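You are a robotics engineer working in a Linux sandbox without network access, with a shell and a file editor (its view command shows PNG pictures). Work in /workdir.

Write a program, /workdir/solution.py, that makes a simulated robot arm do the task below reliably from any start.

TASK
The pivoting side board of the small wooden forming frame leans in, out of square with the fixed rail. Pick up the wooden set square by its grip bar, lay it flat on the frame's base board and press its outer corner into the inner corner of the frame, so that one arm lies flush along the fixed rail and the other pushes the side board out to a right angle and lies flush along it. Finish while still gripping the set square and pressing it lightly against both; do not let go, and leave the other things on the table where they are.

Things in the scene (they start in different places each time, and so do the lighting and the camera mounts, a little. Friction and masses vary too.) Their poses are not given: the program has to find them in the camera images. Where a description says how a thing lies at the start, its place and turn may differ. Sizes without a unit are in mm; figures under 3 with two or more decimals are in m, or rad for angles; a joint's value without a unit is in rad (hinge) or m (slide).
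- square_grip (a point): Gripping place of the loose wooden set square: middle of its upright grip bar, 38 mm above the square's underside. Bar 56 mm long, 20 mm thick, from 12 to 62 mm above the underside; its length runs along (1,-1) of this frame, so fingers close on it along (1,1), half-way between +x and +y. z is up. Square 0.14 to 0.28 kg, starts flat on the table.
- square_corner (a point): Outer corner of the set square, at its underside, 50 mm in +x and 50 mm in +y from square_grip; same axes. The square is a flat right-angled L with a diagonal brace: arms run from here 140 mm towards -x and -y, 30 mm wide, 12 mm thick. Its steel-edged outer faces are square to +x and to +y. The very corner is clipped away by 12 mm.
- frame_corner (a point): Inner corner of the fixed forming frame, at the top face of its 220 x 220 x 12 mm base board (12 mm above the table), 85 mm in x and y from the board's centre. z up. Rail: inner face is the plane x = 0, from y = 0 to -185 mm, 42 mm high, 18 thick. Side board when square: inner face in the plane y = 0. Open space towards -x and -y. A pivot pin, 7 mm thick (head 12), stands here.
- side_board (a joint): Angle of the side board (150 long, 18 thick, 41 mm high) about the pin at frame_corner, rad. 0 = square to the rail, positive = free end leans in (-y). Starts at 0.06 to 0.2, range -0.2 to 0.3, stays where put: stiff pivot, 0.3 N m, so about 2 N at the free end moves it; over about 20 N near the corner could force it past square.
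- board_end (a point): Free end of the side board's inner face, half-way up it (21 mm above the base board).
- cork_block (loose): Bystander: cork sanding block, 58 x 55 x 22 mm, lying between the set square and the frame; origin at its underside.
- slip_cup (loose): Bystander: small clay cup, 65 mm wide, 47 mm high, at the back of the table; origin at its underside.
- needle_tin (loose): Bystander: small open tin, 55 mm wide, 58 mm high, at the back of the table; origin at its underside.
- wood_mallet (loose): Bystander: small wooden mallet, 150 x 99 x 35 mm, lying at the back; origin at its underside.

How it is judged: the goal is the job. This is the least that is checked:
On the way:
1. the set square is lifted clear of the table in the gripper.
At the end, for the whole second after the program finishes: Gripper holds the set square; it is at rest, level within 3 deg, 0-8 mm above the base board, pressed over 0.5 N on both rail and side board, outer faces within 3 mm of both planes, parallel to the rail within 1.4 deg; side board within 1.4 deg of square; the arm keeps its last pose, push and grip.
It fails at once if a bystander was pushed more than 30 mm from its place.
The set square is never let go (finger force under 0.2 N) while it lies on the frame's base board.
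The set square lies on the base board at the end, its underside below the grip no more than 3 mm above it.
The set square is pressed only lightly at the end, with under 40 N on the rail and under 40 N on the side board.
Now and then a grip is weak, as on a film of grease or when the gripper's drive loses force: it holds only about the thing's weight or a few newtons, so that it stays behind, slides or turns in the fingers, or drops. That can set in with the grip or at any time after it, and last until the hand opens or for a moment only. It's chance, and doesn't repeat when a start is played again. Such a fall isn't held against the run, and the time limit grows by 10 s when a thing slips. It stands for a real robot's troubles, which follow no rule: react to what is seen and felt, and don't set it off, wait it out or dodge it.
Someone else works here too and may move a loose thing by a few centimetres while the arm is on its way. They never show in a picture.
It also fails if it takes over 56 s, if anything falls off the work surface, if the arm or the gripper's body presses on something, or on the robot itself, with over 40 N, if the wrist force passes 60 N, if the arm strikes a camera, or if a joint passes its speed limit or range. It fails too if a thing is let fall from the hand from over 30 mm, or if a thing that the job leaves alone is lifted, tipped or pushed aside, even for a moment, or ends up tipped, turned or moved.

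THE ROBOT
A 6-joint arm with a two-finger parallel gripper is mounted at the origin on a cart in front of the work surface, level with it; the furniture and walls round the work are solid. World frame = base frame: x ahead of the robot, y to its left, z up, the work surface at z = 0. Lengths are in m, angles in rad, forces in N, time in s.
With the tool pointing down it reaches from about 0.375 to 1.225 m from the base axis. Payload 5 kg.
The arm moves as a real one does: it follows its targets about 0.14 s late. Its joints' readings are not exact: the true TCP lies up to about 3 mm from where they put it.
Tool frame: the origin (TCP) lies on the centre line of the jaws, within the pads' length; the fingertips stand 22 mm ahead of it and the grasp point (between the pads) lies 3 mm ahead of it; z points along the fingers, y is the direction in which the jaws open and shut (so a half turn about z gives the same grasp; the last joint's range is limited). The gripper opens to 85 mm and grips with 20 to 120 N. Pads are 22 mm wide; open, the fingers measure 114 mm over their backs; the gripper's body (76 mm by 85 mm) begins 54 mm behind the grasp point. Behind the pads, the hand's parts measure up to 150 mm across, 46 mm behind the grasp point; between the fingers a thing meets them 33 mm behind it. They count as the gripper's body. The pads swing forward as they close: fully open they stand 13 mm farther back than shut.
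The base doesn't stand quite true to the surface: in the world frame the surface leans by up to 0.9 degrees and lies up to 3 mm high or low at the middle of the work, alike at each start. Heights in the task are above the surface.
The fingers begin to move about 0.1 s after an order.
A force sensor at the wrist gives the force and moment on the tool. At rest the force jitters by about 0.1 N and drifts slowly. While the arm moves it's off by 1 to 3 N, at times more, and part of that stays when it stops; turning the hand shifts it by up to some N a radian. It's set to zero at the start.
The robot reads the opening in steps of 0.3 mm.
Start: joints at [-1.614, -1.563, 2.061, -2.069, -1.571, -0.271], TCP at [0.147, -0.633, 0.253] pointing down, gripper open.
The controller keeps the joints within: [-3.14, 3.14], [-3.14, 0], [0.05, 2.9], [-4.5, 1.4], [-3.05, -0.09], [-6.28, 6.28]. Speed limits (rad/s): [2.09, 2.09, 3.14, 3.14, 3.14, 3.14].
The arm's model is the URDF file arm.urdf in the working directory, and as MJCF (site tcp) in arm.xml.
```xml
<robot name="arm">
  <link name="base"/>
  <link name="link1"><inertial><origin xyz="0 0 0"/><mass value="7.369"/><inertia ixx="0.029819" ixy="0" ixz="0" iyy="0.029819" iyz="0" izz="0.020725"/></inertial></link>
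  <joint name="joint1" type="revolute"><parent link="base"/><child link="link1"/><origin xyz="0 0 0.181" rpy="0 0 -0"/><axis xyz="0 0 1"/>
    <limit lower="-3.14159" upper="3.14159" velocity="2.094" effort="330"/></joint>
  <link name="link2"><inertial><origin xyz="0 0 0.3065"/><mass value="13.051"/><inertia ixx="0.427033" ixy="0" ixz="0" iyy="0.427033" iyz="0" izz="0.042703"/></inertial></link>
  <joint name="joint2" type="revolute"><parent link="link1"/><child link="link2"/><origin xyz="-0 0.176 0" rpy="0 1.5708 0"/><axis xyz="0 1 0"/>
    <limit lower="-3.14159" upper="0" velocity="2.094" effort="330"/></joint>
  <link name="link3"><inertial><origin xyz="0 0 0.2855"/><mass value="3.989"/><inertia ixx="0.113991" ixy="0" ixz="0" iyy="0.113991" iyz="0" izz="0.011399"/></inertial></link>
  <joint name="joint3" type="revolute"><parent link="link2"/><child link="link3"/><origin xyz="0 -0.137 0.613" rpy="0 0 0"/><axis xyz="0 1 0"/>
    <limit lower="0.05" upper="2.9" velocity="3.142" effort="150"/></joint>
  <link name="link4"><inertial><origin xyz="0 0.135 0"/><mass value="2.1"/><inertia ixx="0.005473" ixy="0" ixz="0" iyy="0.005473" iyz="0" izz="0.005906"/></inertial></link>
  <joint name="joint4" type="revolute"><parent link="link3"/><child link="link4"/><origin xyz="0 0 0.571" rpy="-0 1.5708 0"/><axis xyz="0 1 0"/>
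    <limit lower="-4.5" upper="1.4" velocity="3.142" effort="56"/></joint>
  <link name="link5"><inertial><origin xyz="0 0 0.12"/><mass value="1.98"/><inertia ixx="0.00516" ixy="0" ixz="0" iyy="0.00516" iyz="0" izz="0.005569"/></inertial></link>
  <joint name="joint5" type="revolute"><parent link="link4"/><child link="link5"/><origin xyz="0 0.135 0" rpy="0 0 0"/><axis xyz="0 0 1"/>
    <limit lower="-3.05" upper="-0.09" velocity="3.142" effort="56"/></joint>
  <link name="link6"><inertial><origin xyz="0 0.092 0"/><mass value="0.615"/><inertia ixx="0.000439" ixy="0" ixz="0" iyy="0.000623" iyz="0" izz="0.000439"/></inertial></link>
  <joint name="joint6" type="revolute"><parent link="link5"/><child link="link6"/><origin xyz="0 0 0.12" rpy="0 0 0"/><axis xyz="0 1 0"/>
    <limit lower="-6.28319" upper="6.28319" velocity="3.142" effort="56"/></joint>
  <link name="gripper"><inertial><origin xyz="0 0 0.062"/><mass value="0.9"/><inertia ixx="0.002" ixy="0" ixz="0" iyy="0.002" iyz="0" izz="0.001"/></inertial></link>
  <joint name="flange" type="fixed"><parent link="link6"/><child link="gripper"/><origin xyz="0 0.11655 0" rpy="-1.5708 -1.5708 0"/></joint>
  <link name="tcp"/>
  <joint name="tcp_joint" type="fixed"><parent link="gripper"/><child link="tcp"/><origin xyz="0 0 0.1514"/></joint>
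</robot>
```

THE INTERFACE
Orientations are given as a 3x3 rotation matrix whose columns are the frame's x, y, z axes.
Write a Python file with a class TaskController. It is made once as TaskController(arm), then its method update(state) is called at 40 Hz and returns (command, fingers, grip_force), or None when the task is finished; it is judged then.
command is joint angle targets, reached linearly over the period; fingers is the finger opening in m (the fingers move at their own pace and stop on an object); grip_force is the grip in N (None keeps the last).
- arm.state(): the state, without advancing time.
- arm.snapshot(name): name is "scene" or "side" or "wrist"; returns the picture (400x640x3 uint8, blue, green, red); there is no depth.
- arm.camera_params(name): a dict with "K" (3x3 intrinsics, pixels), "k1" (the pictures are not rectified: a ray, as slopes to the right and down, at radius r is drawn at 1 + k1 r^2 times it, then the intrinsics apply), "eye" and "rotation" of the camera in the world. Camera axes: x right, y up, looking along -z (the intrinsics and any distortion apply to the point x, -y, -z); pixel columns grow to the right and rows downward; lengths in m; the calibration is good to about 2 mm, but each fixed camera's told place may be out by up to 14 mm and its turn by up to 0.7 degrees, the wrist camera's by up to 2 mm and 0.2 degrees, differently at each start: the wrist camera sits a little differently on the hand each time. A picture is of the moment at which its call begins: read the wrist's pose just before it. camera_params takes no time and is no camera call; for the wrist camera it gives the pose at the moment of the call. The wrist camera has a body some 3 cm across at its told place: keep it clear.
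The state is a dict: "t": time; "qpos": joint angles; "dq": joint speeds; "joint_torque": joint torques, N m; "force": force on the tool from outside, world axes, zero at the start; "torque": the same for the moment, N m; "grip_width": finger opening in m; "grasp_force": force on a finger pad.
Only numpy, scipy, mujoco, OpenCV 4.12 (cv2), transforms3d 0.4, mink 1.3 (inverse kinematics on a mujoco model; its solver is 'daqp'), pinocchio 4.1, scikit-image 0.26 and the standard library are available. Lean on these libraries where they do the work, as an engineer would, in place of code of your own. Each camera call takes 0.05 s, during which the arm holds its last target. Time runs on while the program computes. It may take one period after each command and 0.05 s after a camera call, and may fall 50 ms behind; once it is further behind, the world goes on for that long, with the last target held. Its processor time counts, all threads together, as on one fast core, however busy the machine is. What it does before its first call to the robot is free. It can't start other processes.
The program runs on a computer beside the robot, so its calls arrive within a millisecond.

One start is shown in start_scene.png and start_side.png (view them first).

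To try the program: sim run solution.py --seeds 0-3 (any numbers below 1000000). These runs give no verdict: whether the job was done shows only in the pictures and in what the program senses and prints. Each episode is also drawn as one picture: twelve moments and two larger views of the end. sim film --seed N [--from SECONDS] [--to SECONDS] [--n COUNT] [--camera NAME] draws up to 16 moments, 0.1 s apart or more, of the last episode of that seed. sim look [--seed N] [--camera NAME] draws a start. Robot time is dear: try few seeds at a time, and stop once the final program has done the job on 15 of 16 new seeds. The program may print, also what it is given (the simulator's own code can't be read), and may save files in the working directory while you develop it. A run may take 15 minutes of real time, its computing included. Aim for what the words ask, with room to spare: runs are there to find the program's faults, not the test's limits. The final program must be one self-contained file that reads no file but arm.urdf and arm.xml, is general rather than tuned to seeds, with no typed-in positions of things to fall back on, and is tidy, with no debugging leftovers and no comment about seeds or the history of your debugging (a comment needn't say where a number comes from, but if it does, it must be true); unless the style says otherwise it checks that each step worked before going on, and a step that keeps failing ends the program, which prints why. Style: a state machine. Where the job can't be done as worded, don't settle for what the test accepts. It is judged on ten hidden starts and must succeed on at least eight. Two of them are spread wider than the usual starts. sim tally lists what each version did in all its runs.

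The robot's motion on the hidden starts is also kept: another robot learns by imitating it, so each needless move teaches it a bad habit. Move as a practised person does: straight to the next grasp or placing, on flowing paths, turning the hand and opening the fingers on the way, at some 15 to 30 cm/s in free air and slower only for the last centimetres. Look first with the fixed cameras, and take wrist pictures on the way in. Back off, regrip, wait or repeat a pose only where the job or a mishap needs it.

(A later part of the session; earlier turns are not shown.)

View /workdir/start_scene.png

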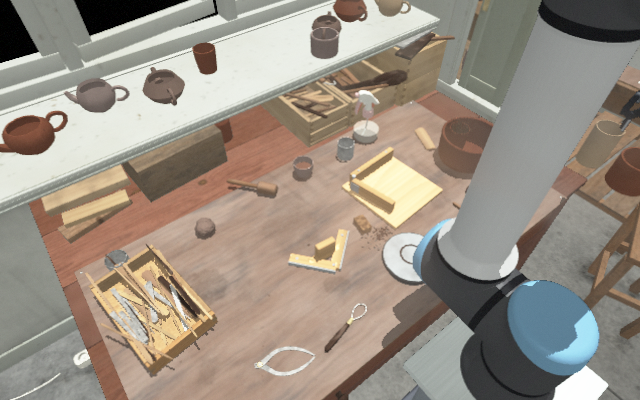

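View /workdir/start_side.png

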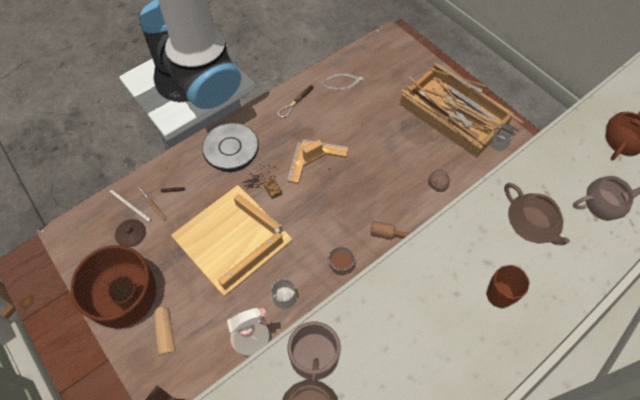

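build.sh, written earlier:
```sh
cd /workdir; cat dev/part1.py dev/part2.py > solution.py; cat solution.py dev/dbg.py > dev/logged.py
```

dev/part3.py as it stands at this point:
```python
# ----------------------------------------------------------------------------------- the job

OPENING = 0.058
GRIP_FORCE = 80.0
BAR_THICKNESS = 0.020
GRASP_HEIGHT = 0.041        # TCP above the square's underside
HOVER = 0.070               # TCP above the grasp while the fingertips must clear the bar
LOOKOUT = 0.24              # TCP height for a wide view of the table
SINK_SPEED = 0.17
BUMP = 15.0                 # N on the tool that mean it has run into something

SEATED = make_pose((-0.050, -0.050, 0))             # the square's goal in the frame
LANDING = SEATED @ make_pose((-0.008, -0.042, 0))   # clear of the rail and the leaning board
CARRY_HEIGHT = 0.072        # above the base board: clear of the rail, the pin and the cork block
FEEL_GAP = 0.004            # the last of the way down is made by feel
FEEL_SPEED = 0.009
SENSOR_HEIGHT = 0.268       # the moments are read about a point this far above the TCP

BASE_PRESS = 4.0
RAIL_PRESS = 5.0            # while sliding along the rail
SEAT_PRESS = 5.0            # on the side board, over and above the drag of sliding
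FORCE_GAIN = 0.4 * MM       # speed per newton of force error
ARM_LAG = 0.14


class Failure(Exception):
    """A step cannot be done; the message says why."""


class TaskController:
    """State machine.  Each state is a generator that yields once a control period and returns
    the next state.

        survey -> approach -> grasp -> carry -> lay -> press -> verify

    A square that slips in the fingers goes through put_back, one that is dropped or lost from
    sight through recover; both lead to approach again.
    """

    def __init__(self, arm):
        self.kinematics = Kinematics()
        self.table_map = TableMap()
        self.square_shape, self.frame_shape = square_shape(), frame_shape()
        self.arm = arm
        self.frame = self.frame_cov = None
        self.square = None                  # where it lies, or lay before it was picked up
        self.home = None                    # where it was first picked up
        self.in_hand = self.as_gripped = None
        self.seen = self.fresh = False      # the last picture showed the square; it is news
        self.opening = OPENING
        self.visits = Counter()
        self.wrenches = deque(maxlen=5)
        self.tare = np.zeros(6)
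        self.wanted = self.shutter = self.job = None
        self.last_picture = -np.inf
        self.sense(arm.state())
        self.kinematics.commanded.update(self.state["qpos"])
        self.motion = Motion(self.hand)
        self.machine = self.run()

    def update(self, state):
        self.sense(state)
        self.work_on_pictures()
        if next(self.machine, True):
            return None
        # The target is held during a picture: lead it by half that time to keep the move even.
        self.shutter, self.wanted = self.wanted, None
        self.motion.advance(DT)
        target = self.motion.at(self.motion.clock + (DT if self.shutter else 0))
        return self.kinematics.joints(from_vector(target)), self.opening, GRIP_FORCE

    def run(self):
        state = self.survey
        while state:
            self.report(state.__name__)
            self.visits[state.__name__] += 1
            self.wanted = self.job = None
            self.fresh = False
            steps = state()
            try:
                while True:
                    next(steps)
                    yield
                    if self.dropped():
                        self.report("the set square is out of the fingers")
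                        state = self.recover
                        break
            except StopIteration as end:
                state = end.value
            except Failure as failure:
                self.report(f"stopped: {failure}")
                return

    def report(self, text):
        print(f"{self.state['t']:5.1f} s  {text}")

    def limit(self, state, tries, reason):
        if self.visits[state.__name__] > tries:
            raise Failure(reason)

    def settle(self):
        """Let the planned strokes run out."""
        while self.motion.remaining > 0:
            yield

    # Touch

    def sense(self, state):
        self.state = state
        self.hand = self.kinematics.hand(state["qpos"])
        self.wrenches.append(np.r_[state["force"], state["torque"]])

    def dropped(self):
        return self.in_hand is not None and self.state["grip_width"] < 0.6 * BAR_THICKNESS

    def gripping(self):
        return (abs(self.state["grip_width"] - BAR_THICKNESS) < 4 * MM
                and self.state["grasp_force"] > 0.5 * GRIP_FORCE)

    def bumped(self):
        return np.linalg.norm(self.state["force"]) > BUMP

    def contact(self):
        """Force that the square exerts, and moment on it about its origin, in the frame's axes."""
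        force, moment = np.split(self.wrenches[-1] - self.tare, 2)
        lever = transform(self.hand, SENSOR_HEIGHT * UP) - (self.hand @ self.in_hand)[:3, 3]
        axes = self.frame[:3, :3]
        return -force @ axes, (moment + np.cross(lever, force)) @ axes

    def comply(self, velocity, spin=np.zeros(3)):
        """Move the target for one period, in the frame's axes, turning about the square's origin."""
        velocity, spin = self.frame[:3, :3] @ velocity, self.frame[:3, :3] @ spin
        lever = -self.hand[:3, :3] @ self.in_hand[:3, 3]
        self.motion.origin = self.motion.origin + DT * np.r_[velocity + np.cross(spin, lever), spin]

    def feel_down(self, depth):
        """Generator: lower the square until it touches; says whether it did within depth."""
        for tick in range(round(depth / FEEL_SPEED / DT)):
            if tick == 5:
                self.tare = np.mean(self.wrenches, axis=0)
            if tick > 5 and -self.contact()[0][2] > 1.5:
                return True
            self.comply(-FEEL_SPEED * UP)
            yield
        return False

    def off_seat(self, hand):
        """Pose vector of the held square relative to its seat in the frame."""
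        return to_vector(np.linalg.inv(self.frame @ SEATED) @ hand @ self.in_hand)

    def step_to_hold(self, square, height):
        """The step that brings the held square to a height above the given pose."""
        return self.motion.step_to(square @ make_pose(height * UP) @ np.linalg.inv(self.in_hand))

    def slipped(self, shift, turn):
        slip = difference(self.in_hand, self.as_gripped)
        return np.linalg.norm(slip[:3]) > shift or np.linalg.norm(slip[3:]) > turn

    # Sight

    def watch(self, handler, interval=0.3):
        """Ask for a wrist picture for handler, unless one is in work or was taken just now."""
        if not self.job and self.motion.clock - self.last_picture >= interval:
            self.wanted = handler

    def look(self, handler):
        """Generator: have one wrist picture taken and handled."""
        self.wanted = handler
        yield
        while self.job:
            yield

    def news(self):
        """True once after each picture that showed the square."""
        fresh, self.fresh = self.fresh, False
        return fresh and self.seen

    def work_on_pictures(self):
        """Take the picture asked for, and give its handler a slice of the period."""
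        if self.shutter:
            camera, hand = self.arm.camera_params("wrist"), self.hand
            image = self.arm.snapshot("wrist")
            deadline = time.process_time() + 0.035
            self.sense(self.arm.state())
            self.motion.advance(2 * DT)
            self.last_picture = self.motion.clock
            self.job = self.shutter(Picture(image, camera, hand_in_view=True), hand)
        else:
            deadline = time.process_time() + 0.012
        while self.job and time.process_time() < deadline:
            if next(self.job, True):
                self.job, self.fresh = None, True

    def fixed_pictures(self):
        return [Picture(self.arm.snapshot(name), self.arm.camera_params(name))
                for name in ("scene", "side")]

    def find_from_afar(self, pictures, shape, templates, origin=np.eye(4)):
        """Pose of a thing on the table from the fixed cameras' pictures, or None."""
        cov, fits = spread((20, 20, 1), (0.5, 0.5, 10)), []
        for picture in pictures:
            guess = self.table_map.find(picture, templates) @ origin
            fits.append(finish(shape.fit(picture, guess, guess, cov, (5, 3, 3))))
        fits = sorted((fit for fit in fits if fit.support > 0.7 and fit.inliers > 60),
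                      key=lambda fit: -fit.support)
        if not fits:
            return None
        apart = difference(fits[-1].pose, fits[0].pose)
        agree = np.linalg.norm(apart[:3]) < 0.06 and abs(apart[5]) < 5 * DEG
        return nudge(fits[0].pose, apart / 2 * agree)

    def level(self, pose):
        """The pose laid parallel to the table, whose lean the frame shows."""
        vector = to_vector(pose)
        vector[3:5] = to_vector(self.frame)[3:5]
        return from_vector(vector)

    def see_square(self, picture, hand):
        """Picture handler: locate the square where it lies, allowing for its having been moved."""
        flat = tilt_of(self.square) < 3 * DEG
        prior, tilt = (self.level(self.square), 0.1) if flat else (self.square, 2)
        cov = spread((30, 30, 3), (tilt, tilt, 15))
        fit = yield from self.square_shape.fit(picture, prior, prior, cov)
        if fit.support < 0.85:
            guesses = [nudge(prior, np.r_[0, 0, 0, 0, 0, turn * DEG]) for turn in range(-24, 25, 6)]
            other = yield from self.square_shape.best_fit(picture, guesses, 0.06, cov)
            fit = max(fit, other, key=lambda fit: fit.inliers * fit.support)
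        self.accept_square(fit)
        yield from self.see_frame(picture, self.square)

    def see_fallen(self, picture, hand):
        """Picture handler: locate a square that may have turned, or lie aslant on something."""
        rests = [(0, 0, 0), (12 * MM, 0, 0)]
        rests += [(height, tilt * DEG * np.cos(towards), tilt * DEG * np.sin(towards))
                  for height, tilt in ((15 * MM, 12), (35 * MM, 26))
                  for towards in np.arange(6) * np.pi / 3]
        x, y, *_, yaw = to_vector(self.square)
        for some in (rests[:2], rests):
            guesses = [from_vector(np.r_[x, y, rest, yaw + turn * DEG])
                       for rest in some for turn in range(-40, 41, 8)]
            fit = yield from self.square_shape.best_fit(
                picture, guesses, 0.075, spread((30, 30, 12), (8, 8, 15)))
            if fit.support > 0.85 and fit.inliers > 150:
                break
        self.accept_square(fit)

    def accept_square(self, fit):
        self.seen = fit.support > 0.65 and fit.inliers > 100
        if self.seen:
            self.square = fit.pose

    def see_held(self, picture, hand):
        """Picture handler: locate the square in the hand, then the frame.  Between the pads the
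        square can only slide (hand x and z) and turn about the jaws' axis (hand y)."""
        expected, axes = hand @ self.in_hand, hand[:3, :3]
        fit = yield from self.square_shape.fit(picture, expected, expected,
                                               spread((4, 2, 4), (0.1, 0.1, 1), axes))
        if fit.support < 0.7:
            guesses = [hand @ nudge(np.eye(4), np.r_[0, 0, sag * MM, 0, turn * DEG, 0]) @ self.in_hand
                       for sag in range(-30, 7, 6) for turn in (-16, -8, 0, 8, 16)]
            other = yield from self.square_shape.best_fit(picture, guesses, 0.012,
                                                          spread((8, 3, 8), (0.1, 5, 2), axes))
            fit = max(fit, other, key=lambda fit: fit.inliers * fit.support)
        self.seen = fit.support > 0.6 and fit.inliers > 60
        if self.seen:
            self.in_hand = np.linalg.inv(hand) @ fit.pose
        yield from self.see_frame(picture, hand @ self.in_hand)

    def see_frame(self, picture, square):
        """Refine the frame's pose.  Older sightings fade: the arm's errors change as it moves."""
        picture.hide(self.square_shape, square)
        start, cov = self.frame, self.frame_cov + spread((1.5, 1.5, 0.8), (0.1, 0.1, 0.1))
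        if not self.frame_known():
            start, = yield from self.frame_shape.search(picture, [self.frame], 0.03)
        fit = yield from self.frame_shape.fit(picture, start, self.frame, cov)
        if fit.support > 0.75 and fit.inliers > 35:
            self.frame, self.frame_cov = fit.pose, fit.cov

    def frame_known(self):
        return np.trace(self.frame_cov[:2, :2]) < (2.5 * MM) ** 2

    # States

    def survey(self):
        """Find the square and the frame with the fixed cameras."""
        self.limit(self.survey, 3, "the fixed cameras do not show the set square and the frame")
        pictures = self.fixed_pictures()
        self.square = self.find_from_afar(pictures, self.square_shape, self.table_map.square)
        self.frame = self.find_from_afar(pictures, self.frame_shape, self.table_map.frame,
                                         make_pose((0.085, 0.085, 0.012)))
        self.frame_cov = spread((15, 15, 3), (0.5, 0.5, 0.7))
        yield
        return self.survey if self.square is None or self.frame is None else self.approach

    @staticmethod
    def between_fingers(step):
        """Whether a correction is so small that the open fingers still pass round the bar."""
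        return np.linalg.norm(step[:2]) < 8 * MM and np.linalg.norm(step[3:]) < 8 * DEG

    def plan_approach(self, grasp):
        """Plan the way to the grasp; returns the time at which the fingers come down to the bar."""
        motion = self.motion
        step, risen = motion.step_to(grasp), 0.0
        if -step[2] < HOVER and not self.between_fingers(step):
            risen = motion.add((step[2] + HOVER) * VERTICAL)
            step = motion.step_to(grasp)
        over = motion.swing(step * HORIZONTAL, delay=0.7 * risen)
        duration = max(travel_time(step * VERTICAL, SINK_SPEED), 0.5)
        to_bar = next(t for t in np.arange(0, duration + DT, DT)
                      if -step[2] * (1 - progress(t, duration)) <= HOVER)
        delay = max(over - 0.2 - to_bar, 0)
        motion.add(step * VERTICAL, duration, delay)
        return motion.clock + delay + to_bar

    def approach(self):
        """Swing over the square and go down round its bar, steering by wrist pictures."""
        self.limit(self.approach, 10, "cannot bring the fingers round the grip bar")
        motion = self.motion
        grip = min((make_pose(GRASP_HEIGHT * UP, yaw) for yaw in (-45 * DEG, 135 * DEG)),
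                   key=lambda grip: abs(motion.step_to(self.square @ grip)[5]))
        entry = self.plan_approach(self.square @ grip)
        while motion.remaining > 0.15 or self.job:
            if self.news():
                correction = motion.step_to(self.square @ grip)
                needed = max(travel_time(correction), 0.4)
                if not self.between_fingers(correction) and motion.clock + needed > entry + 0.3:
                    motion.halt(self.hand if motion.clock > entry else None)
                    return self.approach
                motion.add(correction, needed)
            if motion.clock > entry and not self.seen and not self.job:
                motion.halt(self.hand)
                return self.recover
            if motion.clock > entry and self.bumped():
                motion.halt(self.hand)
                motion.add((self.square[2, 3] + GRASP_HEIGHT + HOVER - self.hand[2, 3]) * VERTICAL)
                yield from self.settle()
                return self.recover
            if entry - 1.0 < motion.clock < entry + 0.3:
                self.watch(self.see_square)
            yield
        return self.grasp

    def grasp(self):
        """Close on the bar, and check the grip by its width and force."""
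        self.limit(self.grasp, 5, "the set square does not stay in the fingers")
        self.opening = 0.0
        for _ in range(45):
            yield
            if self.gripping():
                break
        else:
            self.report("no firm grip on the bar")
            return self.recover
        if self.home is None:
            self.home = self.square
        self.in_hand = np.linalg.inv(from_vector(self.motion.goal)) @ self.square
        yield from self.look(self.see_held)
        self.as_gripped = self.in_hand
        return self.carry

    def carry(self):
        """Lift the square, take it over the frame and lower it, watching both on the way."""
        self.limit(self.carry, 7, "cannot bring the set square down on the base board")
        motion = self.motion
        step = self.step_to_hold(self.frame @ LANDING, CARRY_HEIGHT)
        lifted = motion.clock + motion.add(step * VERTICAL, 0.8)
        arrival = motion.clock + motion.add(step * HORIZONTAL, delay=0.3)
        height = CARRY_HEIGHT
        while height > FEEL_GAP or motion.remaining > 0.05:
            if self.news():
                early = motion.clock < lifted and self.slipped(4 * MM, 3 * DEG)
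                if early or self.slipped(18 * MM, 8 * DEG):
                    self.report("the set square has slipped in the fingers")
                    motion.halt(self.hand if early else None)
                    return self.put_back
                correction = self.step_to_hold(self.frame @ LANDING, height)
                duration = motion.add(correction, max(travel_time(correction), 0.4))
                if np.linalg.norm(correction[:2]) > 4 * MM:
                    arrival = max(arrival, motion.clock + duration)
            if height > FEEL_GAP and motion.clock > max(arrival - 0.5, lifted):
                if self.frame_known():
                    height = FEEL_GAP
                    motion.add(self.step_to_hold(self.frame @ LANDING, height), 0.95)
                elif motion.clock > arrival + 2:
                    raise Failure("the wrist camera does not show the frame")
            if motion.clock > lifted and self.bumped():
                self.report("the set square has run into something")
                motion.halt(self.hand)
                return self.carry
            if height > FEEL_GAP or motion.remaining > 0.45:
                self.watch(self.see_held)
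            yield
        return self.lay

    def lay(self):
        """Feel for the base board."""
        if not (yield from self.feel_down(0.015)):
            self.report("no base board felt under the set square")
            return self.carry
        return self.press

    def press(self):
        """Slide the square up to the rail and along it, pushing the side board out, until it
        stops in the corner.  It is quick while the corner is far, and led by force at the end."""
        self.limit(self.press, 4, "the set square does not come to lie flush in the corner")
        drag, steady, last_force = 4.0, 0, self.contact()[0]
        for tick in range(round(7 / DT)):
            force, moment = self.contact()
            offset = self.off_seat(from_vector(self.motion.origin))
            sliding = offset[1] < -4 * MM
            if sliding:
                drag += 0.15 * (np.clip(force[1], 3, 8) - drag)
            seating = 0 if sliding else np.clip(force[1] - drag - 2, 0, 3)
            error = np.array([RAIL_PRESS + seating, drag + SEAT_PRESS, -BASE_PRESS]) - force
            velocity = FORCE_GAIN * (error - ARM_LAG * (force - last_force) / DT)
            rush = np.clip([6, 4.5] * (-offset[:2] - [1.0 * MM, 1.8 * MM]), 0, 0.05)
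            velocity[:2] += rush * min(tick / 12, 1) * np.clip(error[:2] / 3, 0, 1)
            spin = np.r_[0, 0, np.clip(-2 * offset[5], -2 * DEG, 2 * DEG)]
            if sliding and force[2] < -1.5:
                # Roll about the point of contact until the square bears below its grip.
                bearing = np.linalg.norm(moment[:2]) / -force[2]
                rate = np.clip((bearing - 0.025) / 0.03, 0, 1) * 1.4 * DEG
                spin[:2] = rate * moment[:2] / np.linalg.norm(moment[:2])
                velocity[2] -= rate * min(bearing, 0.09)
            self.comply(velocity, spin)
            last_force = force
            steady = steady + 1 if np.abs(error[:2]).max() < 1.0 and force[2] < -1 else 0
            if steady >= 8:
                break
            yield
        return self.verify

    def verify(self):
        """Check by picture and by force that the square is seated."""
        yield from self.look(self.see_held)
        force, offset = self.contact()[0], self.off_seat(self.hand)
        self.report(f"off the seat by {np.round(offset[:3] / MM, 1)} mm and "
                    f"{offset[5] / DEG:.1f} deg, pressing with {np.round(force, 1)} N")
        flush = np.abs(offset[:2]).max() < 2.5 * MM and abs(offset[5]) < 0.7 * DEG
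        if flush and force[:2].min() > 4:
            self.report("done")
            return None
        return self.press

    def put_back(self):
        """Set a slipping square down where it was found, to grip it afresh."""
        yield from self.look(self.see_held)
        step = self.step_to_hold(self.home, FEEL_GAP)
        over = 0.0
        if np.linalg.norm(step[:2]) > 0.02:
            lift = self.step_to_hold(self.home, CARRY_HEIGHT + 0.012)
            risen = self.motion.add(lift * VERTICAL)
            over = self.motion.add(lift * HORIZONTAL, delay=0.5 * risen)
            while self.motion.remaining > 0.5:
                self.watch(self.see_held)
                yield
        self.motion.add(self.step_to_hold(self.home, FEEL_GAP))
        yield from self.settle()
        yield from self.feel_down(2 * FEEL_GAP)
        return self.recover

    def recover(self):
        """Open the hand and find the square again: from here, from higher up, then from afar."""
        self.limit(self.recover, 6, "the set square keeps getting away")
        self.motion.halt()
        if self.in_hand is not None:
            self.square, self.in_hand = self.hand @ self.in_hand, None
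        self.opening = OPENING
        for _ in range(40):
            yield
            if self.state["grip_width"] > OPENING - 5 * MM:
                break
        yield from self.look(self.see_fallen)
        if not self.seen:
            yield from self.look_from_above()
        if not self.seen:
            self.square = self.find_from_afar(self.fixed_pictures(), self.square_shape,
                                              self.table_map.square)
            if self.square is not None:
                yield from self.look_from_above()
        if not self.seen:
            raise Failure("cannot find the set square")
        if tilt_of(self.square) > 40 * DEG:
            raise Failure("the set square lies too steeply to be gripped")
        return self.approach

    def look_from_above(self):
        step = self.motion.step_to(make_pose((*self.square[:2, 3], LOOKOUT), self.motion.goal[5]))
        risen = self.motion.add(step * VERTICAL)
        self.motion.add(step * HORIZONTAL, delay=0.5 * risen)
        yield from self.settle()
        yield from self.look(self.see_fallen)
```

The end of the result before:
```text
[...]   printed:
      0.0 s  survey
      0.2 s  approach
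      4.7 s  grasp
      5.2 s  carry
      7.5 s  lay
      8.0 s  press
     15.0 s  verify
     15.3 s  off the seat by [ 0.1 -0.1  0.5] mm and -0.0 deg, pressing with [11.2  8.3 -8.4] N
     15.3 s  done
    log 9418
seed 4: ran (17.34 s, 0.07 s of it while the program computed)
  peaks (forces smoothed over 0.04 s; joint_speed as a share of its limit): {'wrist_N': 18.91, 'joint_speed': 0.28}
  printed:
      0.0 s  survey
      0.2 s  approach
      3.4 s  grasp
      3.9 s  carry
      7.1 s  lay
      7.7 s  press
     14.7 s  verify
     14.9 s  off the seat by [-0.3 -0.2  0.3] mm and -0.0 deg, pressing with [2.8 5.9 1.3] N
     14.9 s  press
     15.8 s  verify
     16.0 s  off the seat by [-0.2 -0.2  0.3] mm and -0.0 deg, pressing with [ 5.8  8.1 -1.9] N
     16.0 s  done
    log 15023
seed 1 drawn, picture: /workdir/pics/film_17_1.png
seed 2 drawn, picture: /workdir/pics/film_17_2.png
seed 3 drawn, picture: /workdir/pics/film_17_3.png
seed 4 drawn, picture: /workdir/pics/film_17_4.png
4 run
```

```bash
cd /workdir; python3 dev/show.py -2730 log 7.2 11.3 1 | awk 'NR%2==0 || NR>120'; python3 dev/show.py 24138 log 8.1 11.5 3
```

```text
7.22 lay w19.1 g78.1  [ -8.32 -42.11   6.22  -0.01   0.05   0.  ] [ 0.3   0.05 -2.89] [0.1 0.  2.4] [ 0.01 -0.03  0.  ]
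7.28 lay w19.1 g78.1  [ -8.3  -42.1    4.95  -0.01   0.04  -0.  ] [ 0.28  0.04 -2.07] [-0.1  0.7  1.4] [0.2  0.04 0.  ]
7.33 lay w19.1 g78.1  [ -8.25 -42.08   4.1   -0.01   0.04  -0.  ] [ 0.24  0.04 -1.67] [ 0.4 -0.1  0.1] [-0.03 -0.11  0.  ]
7.38 lay w19.1 g78.1  [ -8.22 -42.07   3.46  -0.01   0.03  -0.  ] [ 0.2   0.03 -1.48] [ 0.2 -0.5 -0.2] [-0.16 -0.05 -0.  ]
7.42 lay w19.1 g78.1  [ -8.19 -42.06   2.92  -0.01   0.03  -0.  ] [ 0.18  0.02 -1.39] [0.  0.1 0.1] [ 0.03 -0.01 -0.  ]
7.47 lay w19.1 g78.1  [ -8.18 -42.05   2.43  -0.01   0.02  -0.  ] [ 0.17  0.02 -1.35] [-0.1 -0.1 -0.2] [-0.02  0.01 -0.  ]
7.53 lay w19.1 g78.1  [ -8.17 -42.05   1.96  -0.01   0.02  -0.  ] [ 0.16  0.02 -1.34] [-0.3 -0.4 -0.4] [-0.11  0.08  0.  ]
7.58 lay w19.1 g78.1  [ -8.16 -42.05   1.51  -0.01   0.02   0.  ] [ 0.15  0.02 -1.33] [-0.2 -0.2 -0.3] [-0.05  0.06  0.  ]
7.62 lay w19.1 g78.1  [ -8.16 -42.04   1.05  -0.01   0.02   0.  ] [ 0.15  0.01 -1.32] [-0.  -0.1 -0.2] [-0.02  0.01  0.01]
7.67 lay w19.1 g78.1  [ -8.16 -42.04   0.6   -0.     0.02  -0.  ] [ 0.15  0.02 -1.33] [-0.3  0.  -0.1] [0.01 0.08 0.01]
7.72 lay w19.1 g78.1  [ -8.16 -42.05   0.15  -0.01   0.02  -0.  ] [ 0.15  0.02 -1.32] [-0.1  0.1  0.4] [0.03 0.03 0.  ]
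7.78 lay w19.1 g78.1  [ -8.16 -42.04  -0.3   -0.01   0.02  -0.  ] [ 0.15  0.02 -1.32] [ 0.2 -0.5  0.2] [-0.14 -0.05  0.  ]
7.83 lay w19.1 g78.2  [ -8.16 -42.05  -0.75  -0.01   0.02  -0.  ] [ 0.15  0.02 -1.32] [ 0.6  0.3 -1.1] [ 0.03 -0.14 -0.01]
7.88 press w19.1 g79.7  [ -7.93 -41.99  -1.01   0.    -0.01   0.  ] [-0.    0.17 -0.76] [  3.1   2.4 -12.7] [ 0.6  -0.19  0.11]
7.92 press w19.1 g80.5  [ -7.63 -41.86  -1.13   0.03  -0.05   0.  ] [-0.25  0.66 -0.06] [  5.    3.2 -18.9] [ 0.79 -0.18  0.18]
7.97 press w19.1 g80.3  [ -7.48 -41.72  -1.11   0.05  -0.07   0.  ] [0.2  1.44 0.01] [  3.2   3.7 -16.2] [0.71 0.02 0.17]
8.03 press w19.1 g79.3  [ -7.46 -41.46  -1.01   0.08  -0.08   0.  ] [ 1.74  2.39 -0.42] [-0.2  2.7 -8.8] [0.4  0.23 0.06]
8.07 press w19.1 g79.1  [ -7.37 -40.89  -1.01   0.11  -0.07  -0.  ] [ 2.99  3.51 -0.34] [ 1.2  2.2 -8.9] [ 0.29 -0.03  0.05]
8.12 press w19.1 g79.3  [ -6.84 -39.88  -1.05   0.15  -0.06  -0.  ] [ 3.81  4.65 -0.1 ] [  1.3   2.4 -10.5] [0.35 0.07 0.1 ]
8.18 press w19.1 g79.3  [ -6.01 -38.47  -1.05   0.19  -0.05  -0.  ] [ 4.18  5.76 -0.19] [ 1.1  2.6 -8.3] [0.46 0.05 0.08]
8.22 press w19.1 g79.1  [ -5.1  -36.69  -1.05   0.22  -0.04  -0.  ] [ 4.13  6.62 -0.31] [ 1.   2.2 -6.4] [0.4  0.   0.06]
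8.28 press w19.1 g79.1  [ -4.17 -34.55  -1.08   0.27  -0.02  -0.  ] [ 3.79  7.21 -0.26] [ 1.   2.1 -6.4] [ 0.33 -0.07  0.06]
8.32 press w19.1 g79.2  [ -3.27 -32.18  -1.09   0.32  -0.02  -0.01] [ 3.34  7.59 -0.1 ] [ 0.7  2.3 -7.7] [0.18 0.07 0.02]
8.38 press w19.1 g79.1  [ -2.53 -29.69  -1.08   0.36  -0.02  -0.01] [ 2.89  7.86 -0.07] [ 0.7  2.1 -7.1] [0.07 0.03 0.  ]
8.43 press w19.1 g78.9  [ -1.98 -27.14  -1.06   0.39  -0.02  -0.01] [ 2.68  7.98 -0.15] [-0.7  2.3 -6.2] [0.16 0.41 0.  ]
8.47 press w19.1 g78.9  [ -1.59 -24.56  -1.05   0.4   -0.01  -0.01] [ 2.49  8.04 -0.19] [-0.9  2.4 -6.7] [ 0.17  0.45 -0.  ]
8.53 press w19.1 g79.0  [ -1.25 -21.96  -1.05   0.42   0.02  -0.01] [ 2.22  8.07 -0.15] [-0.3  2.9 -7.1] [0.02 0.22 0.08]
8.57 press w19.1 g79.2  [ -0.95 -19.45  -1.05   0.42   0.05  -0.  ] [ 1.96  7.96 -0.1 ] [-0.   5.5 -7.1] [0.32 0.06 0.24]
8.62 press w19.1 g80.5  [ -0.89 -16.99  -1.06   0.43   0.09  -0.  ] [0.86 5.63 0.7 ] [  8.1  10.  -17.3] [ 0.46 -0.45  0.15]
8.68 press w19.1 g78.6  [ -0.95 -14.73  -0.98   0.44   0.13  -0.  ] [ 1.26  5.32 -0.02] [ 1.1  2.9 -4.3] [-0.18 -0.13  0.18]
8.72 press w19.1 g78.1  [ -1.1  -13.    -0.89   0.47   0.15   0.  ] [ 1.64  5.29 -0.53] [-1.2  2.2  1.3] [-0.03  0.24  0.2 ]
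8.78 press w19.1 g78.8  [ -1.04 -11.4   -0.95   0.48   0.15   0.  ] [ 1.48  4.9  -0.21] [ 0.6  4.1 -4.4] [ 0.19 -0.18  0.17]
8.82 press w19.1 g81.6  [-0.91 -9.87 -1.03  0.46  0.14 -0.  ] [0.08 3.05 1.36] [ 13.5  13.3 -25.2] [ 0.55 -0.83  0.12]
8.88 press w19.1 g78.4  [-0.96 -8.58 -0.92  0.46  0.14 -0.  ] [0.85 2.81 0.05] [ 0.3  2.9 -1.7] [-0.02 -0.07  0.18]
8.93 press w19.1 g78.1  [-1.13 -7.67 -0.66  0.5   0.12  0.  ] [ 1.17  2.84 -0.41] [-0.2  2.2  0.3] [-0.04 -0.05  0.19]
8.97 press w19.1 g78.3  [-1.1  -6.83 -0.71  0.51  0.1   0.  ] [ 1.21  2.73 -0.42] [ 0.2  2.3 -0.2] [0.01 0.09 0.23]
9.03 press w19.1 g78.5  [-0.95 -5.96 -0.91  0.51  0.09  0.  ] [ 1.04  2.4  -0.18] [ 1.   3.2 -1.8] [ 0.   -0.13  0.17]
9.07 press w19.1 g81.5  [-0.89 -5.29 -1.    0.49  0.09 -0.  ] [-0.07  1.34  1.44] [ 13.7  12.6 -23.2] [ 0.37 -0.75  0.12]
9.12 press w19.1 g78.2  [-0.96 -4.72 -0.89  0.49  0.08 -0.  ] [0.85 1.45 0.11] [-0.1  2.3  0.5] [-0.04  0.05  0.18]
9.18 press w19.1 g78.2  [-1.05 -4.3  -0.6   0.51  0.08  0.  ] [ 1.04  1.4  -0.28] [0.  2.4 0.4] [ 0.01 -0.03  0.19]
9.22 press w19.1 g78.2  [-0.94 -3.88 -0.6   0.52  0.08  0.  ] [ 0.98  1.32 -0.36] [0.5 2.4 0.4] [0.03 0.11 0.18]
9.28 press w19.1 g78.6  [-0.89 -3.47 -0.84  0.51  0.09  0.  ] [ 0.76  1.13 -0.03] [ 3.3  3.4 -2.2] [-0.07  0.02  0.16]
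9.32 press w19.1 g81.1  [-0.9  -3.24 -0.97  0.49  0.1  -0.  ] [-0.01  0.54  1.39] [ 13.3  11.5 -20.2] [ 0.33 -0.63  0.12]
9.38 press w19.1 g78.2  [-0.95 -3.03 -0.86  0.49  0.1   0.  ] [0.83 0.83 0.21] [0.9 2.4 0.3] [-0.11 -0.06  0.18]
9.43 press w19.1 g78.2  [-0.95 -2.82 -0.57  0.51  0.09  0.  ] [ 0.93  0.8  -0.16] [0.8 2.3 0. ] [-0.06 -0.05  0.17]
9.47 press w19.1 g78.3  [-0.91 -2.61 -0.6   0.51  0.09  0.  ] [ 0.86  0.72 -0.17] [ 2.   2.5 -0.5] [-0.02  0.04  0.17]
9.53 press w19.1 g78.6  [-0.89 -2.4  -0.81  0.51  0.11  0.  ] [0.67 0.6  0.11] [ 4.7  3.6 -2.6] [ 0.03 -0.16  0.16]
9.57 press w19.1 g80.3  [-0.91 -2.3  -0.93  0.49  0.11  0.  ] [0.18 0.28 1.07] [ 11.2   9.3 -14.5] [ 0.32 -0.64  0.1 ]
9.62 press w19.1 g78.4  [-0.94 -2.23 -0.86  0.49  0.11  0.  ] [0.72 0.5  0.33] [ 3.1  3.7 -1.5] [ 0.04 -0.23  0.17]
9.68 press w19.1 g78.2  [-0.94 -2.12 -0.67  0.51  0.1   0.  ] [ 0.92  0.57 -0.05] [1.5 2.3 0.3] [-0.06 -0.07  0.17]
9.72 press w19.1 g78.3  [-0.9  -2.   -0.7   0.51  0.1   0.  ] [ 0.85  0.56 -0.05] [ 2.7  2.8 -0.6] [ 0.05 -0.    0.16]
9.78 press w19.1 g79.5  [-0.89 -1.86 -0.87  0.5   0.12  0.  ] [0.45 0.43 0.61] [ 8.4  5.7 -8.6] [ 0.07 -0.41  0.13]
9.82 press w19.1 g80.1  [-0.91 -1.82 -0.91  0.49  0.12  0.  ] [0.29 0.3  0.99] [  9.9   8.1 -11.8] [ 0.17 -0.53  0.11]
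9.88 press w19.1 g78.2  [-0.94 -1.73 -0.78  0.5   0.11  0.  ] [0.88 0.53 0.1 ] [1.5 2.4 0.9] [-0.07 -0.09  0.17]
9.93 press w19.1 g78.2  [-0.92 -1.62 -0.65  0.51  0.11  0.  ] [ 0.88  0.53 -0.09] [2.5 3.  0.3] [ 0.05 -0.11  0.16]
9.97 press w19.1 g78.6  [-0.88 -1.48 -0.77  0.51  0.11  0.  ] [0.74 0.52 0.15] [ 4.5  3.4 -2.7] [ 0.02 -0.03  0.15]
10.03 press w19.1 g80.1  [-0.9  -1.4  -0.9   0.5   0.12  0.  ] [0.27 0.34 0.98] [ 11.    7.6 -12.9] [ 0.08 -0.63  0.12]
10.07 press w19.1 g78.9  [-0.94 -1.36 -0.86  0.49  0.12  0.  ] [0.63 0.42 0.49] [ 5.   5.  -3.5] [ 0.07 -0.27  0.15]
10.12 press w19.1 g78.2  [-0.93 -1.25 -0.69  0.5   0.11  0.  ] [ 0.92  0.53 -0.02] [1.5 2.6 0.7] [0.05 0.01 0.17]
10.18 press w19.1 g78.3  [-0.91 -1.13 -0.69  0.51  0.11  0.  ] [ 0.87  0.56 -0.03] [ 3.   2.6 -0.4] [-0.05 -0.05  0.16]
10.20 press w19.1 g78.6  [-0.89 -1.06 -0.76  0.51  0.11  0.  ] [0.73 0.52 0.15] [ 4.9  3.4 -2.6] [ 0.01 -0.1   0.15]
10.22 press w19.1 g79.4  [-0.89 -1.   -0.85  0.51  0.12  0.  ] [0.49 0.43 0.57] [ 8.1  5.4 -7.8] [ 0.07 -0.35  0.13]
10.25 press w19.1 g80.1  [-0.9  -0.98 -0.9   0.5   0.12  0.  ] [0.28 0.3  0.97] [ 10.8   8.1 -12.7] [ 0.24 -0.55  0.11]
10.28 press w19.1 g80.0  [-0.91 -0.96 -0.9   0.49  0.12  0.  ] [0.31 0.29 0.98] [  9.9   8.1 -11.4] [ 0.2  -0.5   0.12]
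10.30 press w19.1 g79.0  [-0.94 -0.94 -0.86  0.49  0.12  0.  ] [0.65 0.41 0.49] [ 5.   5.1 -3.5] [ 0.07 -0.21  0.15]
10.32 press w19.1 g78.2  [-0.95 -0.89 -0.79  0.49  0.12  0.  ] [0.92 0.5  0.12] [1.3 2.8 1. ] [0.02 0.06 0.16]
10.35 press w19.1 g78.2  [-0.94 -0.83 -0.69  0.5   0.11  0.  ] [ 0.93  0.54 -0.02] [1.8 2.5 0.9] [-0.01 -0.04  0.17]
10.38 press w19.1 g78.2  [-0.93 -0.78 -0.65  0.51  0.11  0.  ] [ 0.9   0.53 -0.07] [2.6 2.9 0.2] [-0.   -0.11  0.17]
10.40 press w19.1 g78.3  [-0.91 -0.72 -0.7   0.51  0.11  0.  ] [ 0.86  0.56 -0.02] [ 3.4  2.7 -0.4] [ 0.01 -0.1   0.15]
10.43 press w19.1 g78.6  [-0.89 -0.65 -0.77  0.51  0.11  0.  ] [0.73 0.54 0.16] [ 5.1  3.3 -2.7] [-0.05 -0.12  0.15]
10.45 press w19.1 g79.5  [-0.9  -0.6  -0.86  0.5   0.12  0.  ] [0.47 0.43 0.63] [ 8.8  5.8 -8.6] [ 0.05 -0.41  0.13]
10.47 press w19.1 g80.1  [-0.91 -0.57 -0.9   0.5   0.12  0.  ] [0.28 0.31 1.  ] [ 11.1   8.2 -12.8] [ 0.21 -0.59  0.12]
10.50 press w19.1 g80.0  [-0.92 -0.56 -0.9   0.49  0.12  0.  ] [0.31 0.29 0.98] [ 10.    8.1 -11.4] [ 0.2  -0.55  0.11]
10.53 press w19.1 g78.8  [-0.94 -0.53 -0.85  0.49  0.12  0.  ] [0.68 0.44 0.44] [ 4.6  4.5 -2.6] [-0.01 -0.24  0.16]
10.55 press w19.1 g78.2  [-0.95 -0.47 -0.77  0.5   0.11  0.  ] [0.92 0.52 0.11] [1.5 2.5 1. ] [-0.08  0.01  0.17]
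10.57 press w19.1 g78.1  [-0.94 -0.43 -0.68  0.5   0.11  0.  ] [ 0.94  0.5  -0.04] [1.6 3.2 1. ] [-0.04  0.02  0.16]
10.60 press w19.1 g78.2  [-0.93 -0.4  -0.66  0.5   0.11  0.  ] [ 0.89  0.47 -0.03] [ 2.6  4.3 -0.2] [ 0.02 -0.09  0.14]
10.62 press w19.1 g78.4  [-0.91 -0.38 -0.71  0.5   0.11 -0.  ] [0.82 0.42 0.09] [ 3.6  5.6 -1.8] [ 0.06 -0.03  0.11]
10.65 press w19.1 g78.7  [-0.9  -0.36 -0.8   0.49  0.11 -0.  ] [0.73 0.45 0.25] [ 5.   5.7 -3.2] [-0.01 -0.04  0.1 ]
10.68 press w19.1 g79.9  [-0.91 -0.34 -0.87  0.49  0.12 -0.  ] [0.43 0.34 0.82] [  9.5   8.3 -10.8] [ 0.11 -0.42  0.1 ]
10.70 press w19.1 g80.2  [-0.92 -0.33 -0.9   0.48  0.12 -0.  ] [0.32 0.28 1.08] [ 10.8   9.4 -13.4] [ 0.15 -0.51  0.08]
10.72 press w19.1 g80.1  [-0.93 -0.33 -0.88  0.48  0.12 -0.  ] [0.42 0.29 0.95] [  9.    8.9 -10.3] [ 0.11 -0.41  0.1 ]
10.75 press w19.1 g78.6  [-0.95 -0.33 -0.83  0.48  0.12 -0.  ] [0.79 0.41 0.41] [ 3.8  6.1 -1.9] [-0.01 -0.12  0.09]
10.78 press w19.1 g78.1  [-0.96 -0.32 -0.76  0.48  0.12 -0.  ] [1.01 0.48 0.09] [1.1 4.7 1.5] [-0.12  0.06  0.09]
10.80 press w19.1 g78.1  [-0.97 -0.31 -0.69  0.48  0.12 -0.  ] [ 1.03  0.48 -0.01] [1.5 5.2 1.1] [-0.05  0.01  0.08]
10.82 press w19.1 g78.2  [-0.95 -0.3  -0.68  0.48  0.12 -0.01] [0.97 0.46 0.03] [ 2.6  6.2 -0.3] [ 0.02 -0.03  0.07]
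10.85 press w19.1 g78.4  [-0.92 -0.28 -0.74  0.48  0.12 -0.01] [0.86 0.39 0.2 ] [ 4.1  7.7 -2.6] [ 0.17 -0.05  0.05]
10.88 press w19.1 g79.6  [-0.91 -0.28 -0.83  0.48  0.12 -0.01] [0.56 0.36 0.67] [ 8.8  9.3 -8.6] [ 0.25 -0.45  0.04]
10.90 press w19.1 g80.3  [-0.93 -0.27 -0.88  0.47  0.13 -0.01] [0.37 0.27 1.12] [ 11.5  10.9 -13.9] [ 0.31 -0.58  0.03]
10.93 press w19.1 g80.3  [-0.93 -0.27 -0.88  0.47  0.13 -0.01] [0.38 0.26 1.14] [ 10.8  10.8 -12.7] [ 0.33 -0.52  0.03]
10.95 press w19.1 g79.0  [-0.95 -0.28 -0.84  0.47  0.13 -0.01] [0.72 0.36 0.66] [ 5.8  8.1 -4.7] [ 0.17 -0.24  0.06]
10.97 press w19.1 g78.2  [-0.97 -0.28 -0.76  0.47  0.13 -0.01] [1.03 0.48 0.22] [1.7 5.7 0.9] [-0.05  0.07  0.05]
11.00 press w19.1 g78.2  [-0.97 -0.28 -0.68  0.48  0.12 -0.01] [1.1  0.51 0.04] [1.4 5.6 1.5] [-0.04  0.04  0.05]
11.03 press w19.1 g78.2  [-0.96 -0.28 -0.64  0.48  0.12 -0.01] [ 1.08  0.49 -0.01] [2.1 6.3 0.9] [0.01 0.03 0.06]
11.05 press w19.1 g78.4  [-0.94 -0.26 -0.68  0.48  0.12 -0.01] [0.95 0.44 0.18] [ 4.   7.6 -2.1] [ 0.08 -0.04  0.04]
11.07 press w19.1 g78.8  [-0.91 -0.25 -0.76  0.47  0.13 -0.01] [0.85 0.4  0.37] [ 5.5  8.6 -4.1] [ 0.16 -0.04  0.04]
11.10 press w19.1 g80.1  [-0.92 -0.25 -0.85  0.47  0.13 -0.01] [0.5  0.31 0.97] [ 10.8  10.9 -11.7] [ 0.31 -0.56  0.02]
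11.12 press w19.1 g80.4  [-0.92 -0.25 -0.87  0.46  0.14 -0.01] [0.39 0.27 1.23] [ 11.9  11.7 -14.2] [ 0.35 -0.58  0.01]
11.15 press w19.1 g80.2  [-0.93 -0.25 -0.85  0.46  0.13 -0.01] [0.53 0.31 1.03] [  9.6  10.4 -10. ] [ 0.27 -0.43  0.02]
11.18 press w19.1 g78.6  [-0.95 -0.27 -0.79  0.47  0.13 -0.01] [0.91 0.44 0.5 ] [ 4.1  7.2 -1.9] [ 0.06 -0.12  0.03]
11.20 press w19.1 g78.2  [-0.96 -0.26 -0.7   0.47  0.13 -0.01] [1.11 0.53 0.17] [1.7 5.7 1.4] [-0.11  0.06  0.03]
11.22 press w19.1 g78.2  [-0.96 -0.26 -0.63  0.47  0.13 -0.01] [1.14 0.52 0.05] [1.7 6.2 1.2] [-0.01  0.07  0.03]
11.25 press w19.1 g78.2  [-0.95 -0.25 -0.62  0.47  0.13 -0.01] [1.05 0.48 0.1 ] [ 3.4  7.3 -0.3] [ 0.03 -0.11  0.03]
11.28 press w19.1 g78.7  [-0.92 -0.22 -0.67  0.47  0.13 -0.01] [0.94 0.42 0.31] [ 5.1  8.4 -3.3] [ 0.08 -0.13  0.01]
11.30 press w19.1 g79.4  [-0.9  -0.22 -0.77  0.47  0.13 -0.01] [0.73 0.38 0.62] [ 8.1  9.7 -6.7] [ 0.21 -0.32  0.01]
8.15 lay w19.1 g78.1  [ -8.28 -41.79   6.18   0.04   0.04  -0.  ] [ 0.3  -0.09 -2.85] [ 0.4 -0.5  2.3] [-0.15 -0.11  0.  ]
8.22 lay w19.1 g78.1  [ -8.24 -41.81   4.46   0.03   0.03  -0.  ] [ 0.25 -0.1  -1.81] [ 0.3 -0.2 -0.1] [-0.05 -0.1  -0.  ]
8.30 lay w19.1 g78.1  [ -8.18 -41.86   3.44   0.02   0.02  -0.  ] [ 0.19 -0.07 -1.47] [ 0.5 -0.2 -0.8] [-0.06 -0.15  0.01]
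8.38 lay w19.1 g78.1  [ -8.15 -41.88   2.66   0.02   0.02  -0.  ] [ 0.16 -0.07 -1.36] [ 0.4  0.2 -1. ] [ 0.06 -0.11  0.  ]
8.45 lay w19.1 g78.1  [ -8.14 -41.89   1.95   0.01   0.02  -0.  ] [ 0.15 -0.06 -1.33] [-0.   0.  -0.2] [0.   0.02 0.01]
8.53 lay w19.1 g78.1  [ -8.14 -41.89   1.27   0.01   0.02  -0.  ] [ 0.15 -0.06 -1.32] [ 0.4 -0.  -0.3] [-0.02 -0.11  0.01]
8.60 press w19.1 g79.5  [ -8.   -42.01   0.73  -0.    -0.    -0.  ] [-0.03  0.75 -0.42] [  2.9  -1.8 -10.5] [-0.37 -0.6   0.01]
8.68 press w19.1 g79.6  [ -7.61 -42.16   0.71  -0.07  -0.06  -0.  ] [-0.12  2.22 -0.17] [  2.9   1.3 -10.4] [ 0.02 -0.51 -0.01]
8.75 press w19.1 g79.0  [ -7.39 -41.44   0.74  -0.09  -0.11  -0.01] [ 0.95  4.13 -0.46] [ 0.6  1.6 -5.9] [ 0.02 -0.22 -0.03]
8.82 press w19.1 g79.2  [ -6.55 -40.15   0.71  -0.12  -0.17  -0.01] [ 1.25  6.15 -0.18] [ 1.5  2.8 -8.2] [ 0.27 -0.17  0.01]
8.90 press w19.1 g78.9  [ -5.29 -37.93   0.72  -0.12  -0.22  -0.01] [ 0.87  7.82 -0.24] [ 1.5  2.3 -5.9] [ 0.17 -0.18  0.01]
8.97 press w19.1 g78.8  [ -3.97 -34.79   0.71  -0.1   -0.25  -0.01] [ 0.16  8.52 -0.2 ] [ 1.2  2.  -5.6] [ 0.07 -0.09  0.02]
9.05 press w19.1 g78.8  [ -2.83 -31.16   0.69  -0.08  -0.27  -0.01] [-0.43  8.7  -0.19] [-0.2  1.9 -5.4] [0.03 0.35 0.01]
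9.12 press w19.1 g78.8  [ -2.   -27.32   0.68  -0.07  -0.28  -0.  ] [-1.05  8.69 -0.11] [ 0.7  1.4 -6. ] [-0.11  0.03  0.03]
9.20 press w19.1 g78.8  [ -1.45 -23.39   0.67  -0.06  -0.26  -0.  ] [-1.33  8.68 -0.14] [-0.3  1.2 -5.3] [-0.1   0.26  0.01]
9.28 press w19.1 g78.8  [ -1.11 -19.41   0.65  -0.06  -0.24  -0.  ] [-1.49  8.56 -0.25] [ 0.3  0.9 -4.4] [-0.21  0.04  0.02]
9.35 press w19.1 g78.7  [ -0.82 -15.47   0.61  -0.08  -0.19  -0.  ] [-1.44  7.42 -0.22] [ 0.7  1.8 -5.1] [ 0.13 -0.2   0.  ]
9.43 press w19.1 g79.3  [ -0.72 -11.95   0.59  -0.12  -0.13  -0.01] [-1.52  5.73 -0.02] [ 5.6  3.  -8.7] [ 0.11 -0.43 -0.03]
9.50 press w19.1 g78.8  [-0.73 -9.06  0.59 -0.12 -0.15 -0.01] [-1.03  4.38 -0.27] [ 1.9  1.6 -4.7] [ 0.06 -0.22 -0.01]
9.57 press w19.1 g78.8  [-0.75 -6.91  0.58 -0.1  -0.21 -0.  ] [-0.64  3.16 -0.26] [ 2.2  3.3 -5.7] [-0.11  0.    0.05]
9.65 press w19.1 g79.1  [-0.65 -5.55  0.56 -0.1  -0.27 -0.01] [-0.6   2.25 -0.02] [ 4.7  5.7 -7.8] [ 0.25 -0.01 -0.01]
9.72 press w19.1 g78.7  [-0.66 -4.48  0.57 -0.09 -0.3  -0.01] [-0.28  1.84 -0.17] [ 2.4  4.2 -4.7] [0.11 0.17 0.02]
9.80 press w19.1 g78.7  [-0.65 -3.69  0.57 -0.08 -0.31 -0.01] [-0.2   1.39 -0.08] [ 3.7  4.4 -5.7] [0.09 0.   0.02]
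9.88 press w19.1 g78.8  [-0.63 -3.16  0.57 -0.08 -0.31 -0.01] [-0.15  1.1  -0.06] [ 4.1  4.4 -5.3] [ 0.06  0.02 -0.02]
9.95 press w19.1 g78.8  [-0.64 -2.74  0.58 -0.07 -0.3  -0.01] [-0.06  0.89 -0.11] [ 3.9  4.1 -4.2] [ 0.03 -0.02 -0.  ]
10.03 press w19.1 g78.8  [-0.63 -2.46  0.57 -0.07 -0.3  -0.01] [-0.02  0.71 -0.06] [ 4.3  4.4 -4.8] [ 0.05 -0.   -0.01]
10.10 press w19.1 g78.8  [-0.63 -2.28  0.57 -0.07 -0.3  -0.01] [ 0.    0.63 -0.03] [ 4.5  4.5 -4.8] [ 0.08  0.02 -0.02]
10.18 press w19.1 g78.8  [-0.64 -2.11  0.58 -0.07 -0.3  -0.01] [ 0.07  0.61 -0.05] [ 4.   4.1 -4.3] [ 0.03  0.05 -0.01]
10.25 press w19.1 g78.8  [-0.63 -1.98  0.57 -0.07 -0.3  -0.01] [ 0.06  0.56 -0.02] [ 4.5  4.6 -4.5] [ 0.12  0.03 -0.02]
10.32 press w19.1 g78.8  [-0.63 -1.88  0.58 -0.07 -0.29 -0.01] [ 0.06  0.55 -0.  ] [ 4.7  4.7 -4.6] [ 0.15  0.01 -0.01]
10.40 press w19.1 g78.8  [-0.63 -1.76  0.58 -0.07 -0.29 -0.01] [ 0.1   0.58 -0.04] [ 4.2  4.3 -4. ] [ 0.07  0.05 -0.01]
10.47 press w19.1 g78.8  [-0.63 -1.65  0.57 -0.07 -0.29 -0.01] [0.08 0.55 0.01] [ 4.8  4.6 -4.5] [ 0.1   0.02 -0.01]
10.55 press w19.1 g78.8  [-0.64 -1.54  0.58 -0.07 -0.29 -0.01] [ 0.09  0.56 -0.  ] [ 4.7  4.5 -4.2] [ 0.11  0.01 -0.01]
10.62 press w19.1 g78.8  [-0.64 -1.41  0.58 -0.06 -0.29 -0.01] [ 0.13  0.56 -0.03] [ 4.4  4.4 -3.8] [ 0.08  0.08 -0.01]
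10.70 press w19.1 g78.8  [-0.64 -1.32  0.58 -0.07 -0.29 -0.01] [0.07 0.53 0.05] [ 5.4  4.8 -4.8] [ 0.13 -0.05 -0.02]
10.78 press w19.1 g78.8  [-0.64 -1.2   0.58 -0.06 -0.29 -0.01] [ 0.12  0.58 -0.03] [ 4.5  4.1 -3.6] [ 0.04  0.   -0.01]
10.85 press w19.1 g78.8  [-0.63 -1.08  0.58 -0.06 -0.29 -0.01] [0.11 0.56 0.02] [ 5.   4.3 -4.4] [ 0.01  0.   -0.01]
10.93 press w19.1 g78.8  [-0.64 -0.99  0.58 -0.07 -0.29 -0.01] [0.1  0.55 0.03] [ 5.   4.6 -4.3] [ 0.13  0.01 -0.01]
11.00 press w19.1 g78.8  [-0.64 -0.85  0.58 -0.06 -0.29 -0.01] [ 0.15  0.55 -0.02] [ 4.4  4.3 -3.6] [ 0.11  0.04 -0.01]
11.07 press w19.1 g78.8  [-0.63 -0.75  0.58 -0.06 -0.29 -0.01] [0.09 0.53 0.05] [ 5.4  4.6 -4.6] [ 0.09 -0.03 -0.01]
11.15 press w19.1 g78.8  [-0.64 -0.65  0.58 -0.06 -0.29 -0.01] [ 0.13  0.56 -0.01] [ 4.7  4.3 -3.5] [ 0.07  0.03 -0.  ]
11.22 press w19.1 g78.8  [-0.64 -0.52  0.57 -0.06 -0.29 -0.01] [0.14 0.54 0.01] [ 4.9  4.4 -4. ] [ 0.06 -0.01  0.  ]
11.30 press w19.1 g78.8  [-0.64 -0.43  0.58 -0.07 -0.28 -0.01] [0.08 0.53 0.04] [ 5.6  4.7 -4.3] [ 0.1  -0.07  0.  ]
11.38 press w19.1 g78.8  [-0.65 -0.31  0.58 -0.06 -0.29 -0.01] [ 0.18  0.57 -0.01] [ 4.1  4.2 -3.6] [ 0.06  0.12 -0.  ]
11.45 press w19.1 g78.8  [-0.64 -0.2   0.57 -0.06 -0.29 -0.01] [0.1  0.51 0.05] [ 5.5  4.9 -4.5] [ 0.15 -0.02 -0.  ]
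```

```bash
cd /workdir; python3 - <<'E'
s=open('dev/part3.py').read()
a=s.index("BASE_PRESS = 4.0"); b=s.index("\n\nclass Failure")
s=s[:a]+'''PRESS = np.array([6.5, 10.0, -4.0])     # N on the rail, the side board and the base board
FORCE_GAIN = 0.24 * MM                  # speed per newton of force error
SLIDE_SPEED = 0.05
'''+s[b:]
s=s.replace("FEEL_GAP = 0.004 ","FEEL_GAP = 0.003 ").replace("FEEL_SPEED = 0.009","FEEL_SPEED = 0.006")
a=s.index("        drag, steady, last_force"); b=s.index("            spin = np.r_[0, 0, np.clip")
s=s[:a]+'''        steady = 0
        for tick in range(round(6 / DT)):
            force, moment = self.contact()
            offset = self.off_seat(from_vector(self.motion.origin))
            error = PRESS - force
            velocity = FORCE_GAIN * error
            rush = np.clip([6, 4.5] * (-offset[:2] - [1.2 * MM, 1.0 * MM]), 0, SLIDE_SPEED)
            velocity[:2] += rush * min(tick / 12, 1) * np.clip(error[:2] / 3, 0, 1)
'''+s[b:]
s=s.replace("if sliding and force[2] < -1.5:","if offset[1] < -4 * MM and force[2] < -1.5:").replace("            last_force = force\n","").replace("steady >= 8","steady >= 6")
s=s.replace('''-self.contact()[0][2] > 1.5:
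                return True''','''-self.contact()[0][2] > 1.5:
                self.motion.halt(self.hand)
                return True''')
s=s.replace("self.feel_down(0.015)","self.feel_down(0.012)").replace("self.feel_down(2 * FEEL_GAP)","self.feel_down(0.007)")
open('dev/part3.py','w').write(s)
E
sh dev/build.sh; sim run dev/logged.py --seeds 2,4,5,6
```

```text
seed 2: ran (12.5 s)
  peaks (forces smoothed over 0.04 s; joint_speed as a share of its limit): {'wrist_N': 14.54, 'joint_speed': 0.4}; upsets: ['square was moved 19 mm at 2.7 s']
  printed:
      0.0 s  survey
      0.1 s  approach
      3.1 s  approach
      4.1 s  grasp
      4.5 s  carry
      7.0 s  lay
      7.8 s  press
     10.9 s  verify
     11.2 s  off the seat by [-0.5 -0.3  0.2] mm and 0.0 deg, pressing with [ 6.   9.5 -4.7] N
     11.2 s  done
    log -2730
seed 4: ran (12.2 s)
  peaks (forces smoothed over 0.04 s; joint_speed as a share of its limit): {'wrist_N': 11.02, 'joint_speed': 0.28}
  printed:
      0.0 s  survey
      0.1 s  approach
      3.3 s  grasp
      3.8 s  carry
      6.9 s  lay
      7.6 s  press
     10.6 s  verify
     10.9 s  off the seat by [-0.3 -0.1 -0.1] mm and -0.0 deg, pressing with [ 6.   9.5 -4.6] N
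     10.9 s  done
    log 15023
seed 5: ran (13.52 s, 0.07 s of it while the program computed)
  peaks (forces smoothed over 0.04 s; joint_speed as a share of its limit): {'wrist_N': 16.57, 'joint_speed': 0.36}
  printed:
      0.0 s  survey
      0.2 s  approach
      4.8 s  grasp
      5.3 s  carry
      8.0 s  lay
      8.5 s  press
     11.9 s  verify
     12.2 s  off the seat by [-0.3  0.1 -0.6] mm and -0.0 deg, pressing with [ 7.2  9.1 -3.2] N
     12.2 s  done
    log 15222
seed 6: ran (11.04 s, 0.07 s of it while the program computed)
  peaks (forces smoothed over 0.04 s; joint_speed as a share of its limit): {'wrist_N': 16.21, 'joint_speed': 0.65}
  printed:
      0.0 s  survey
      0.2 s  approach
      3.1 s  grasp
      3.5 s  carry
      6.5 s  lay
      6.9 s  press
      9.5 s  verify
      9.7 s  off the seat by [-0.5 -0.1  0.5] mm and 0.0 deg, pressing with [ 5.9  9.5 -4.9] N
      9.7 s  done
    log 24071
seed 2 drawn, picture: /workdir/pics/film_21_2.png
seed 4 drawn, picture: /workdir/pics/film_21_4.png
seed 5 drawn, picture: /workdir/pics/film_21_5.png
seed 6 drawn, picture: /workdir/pics/film_21_6.png
4 run
```

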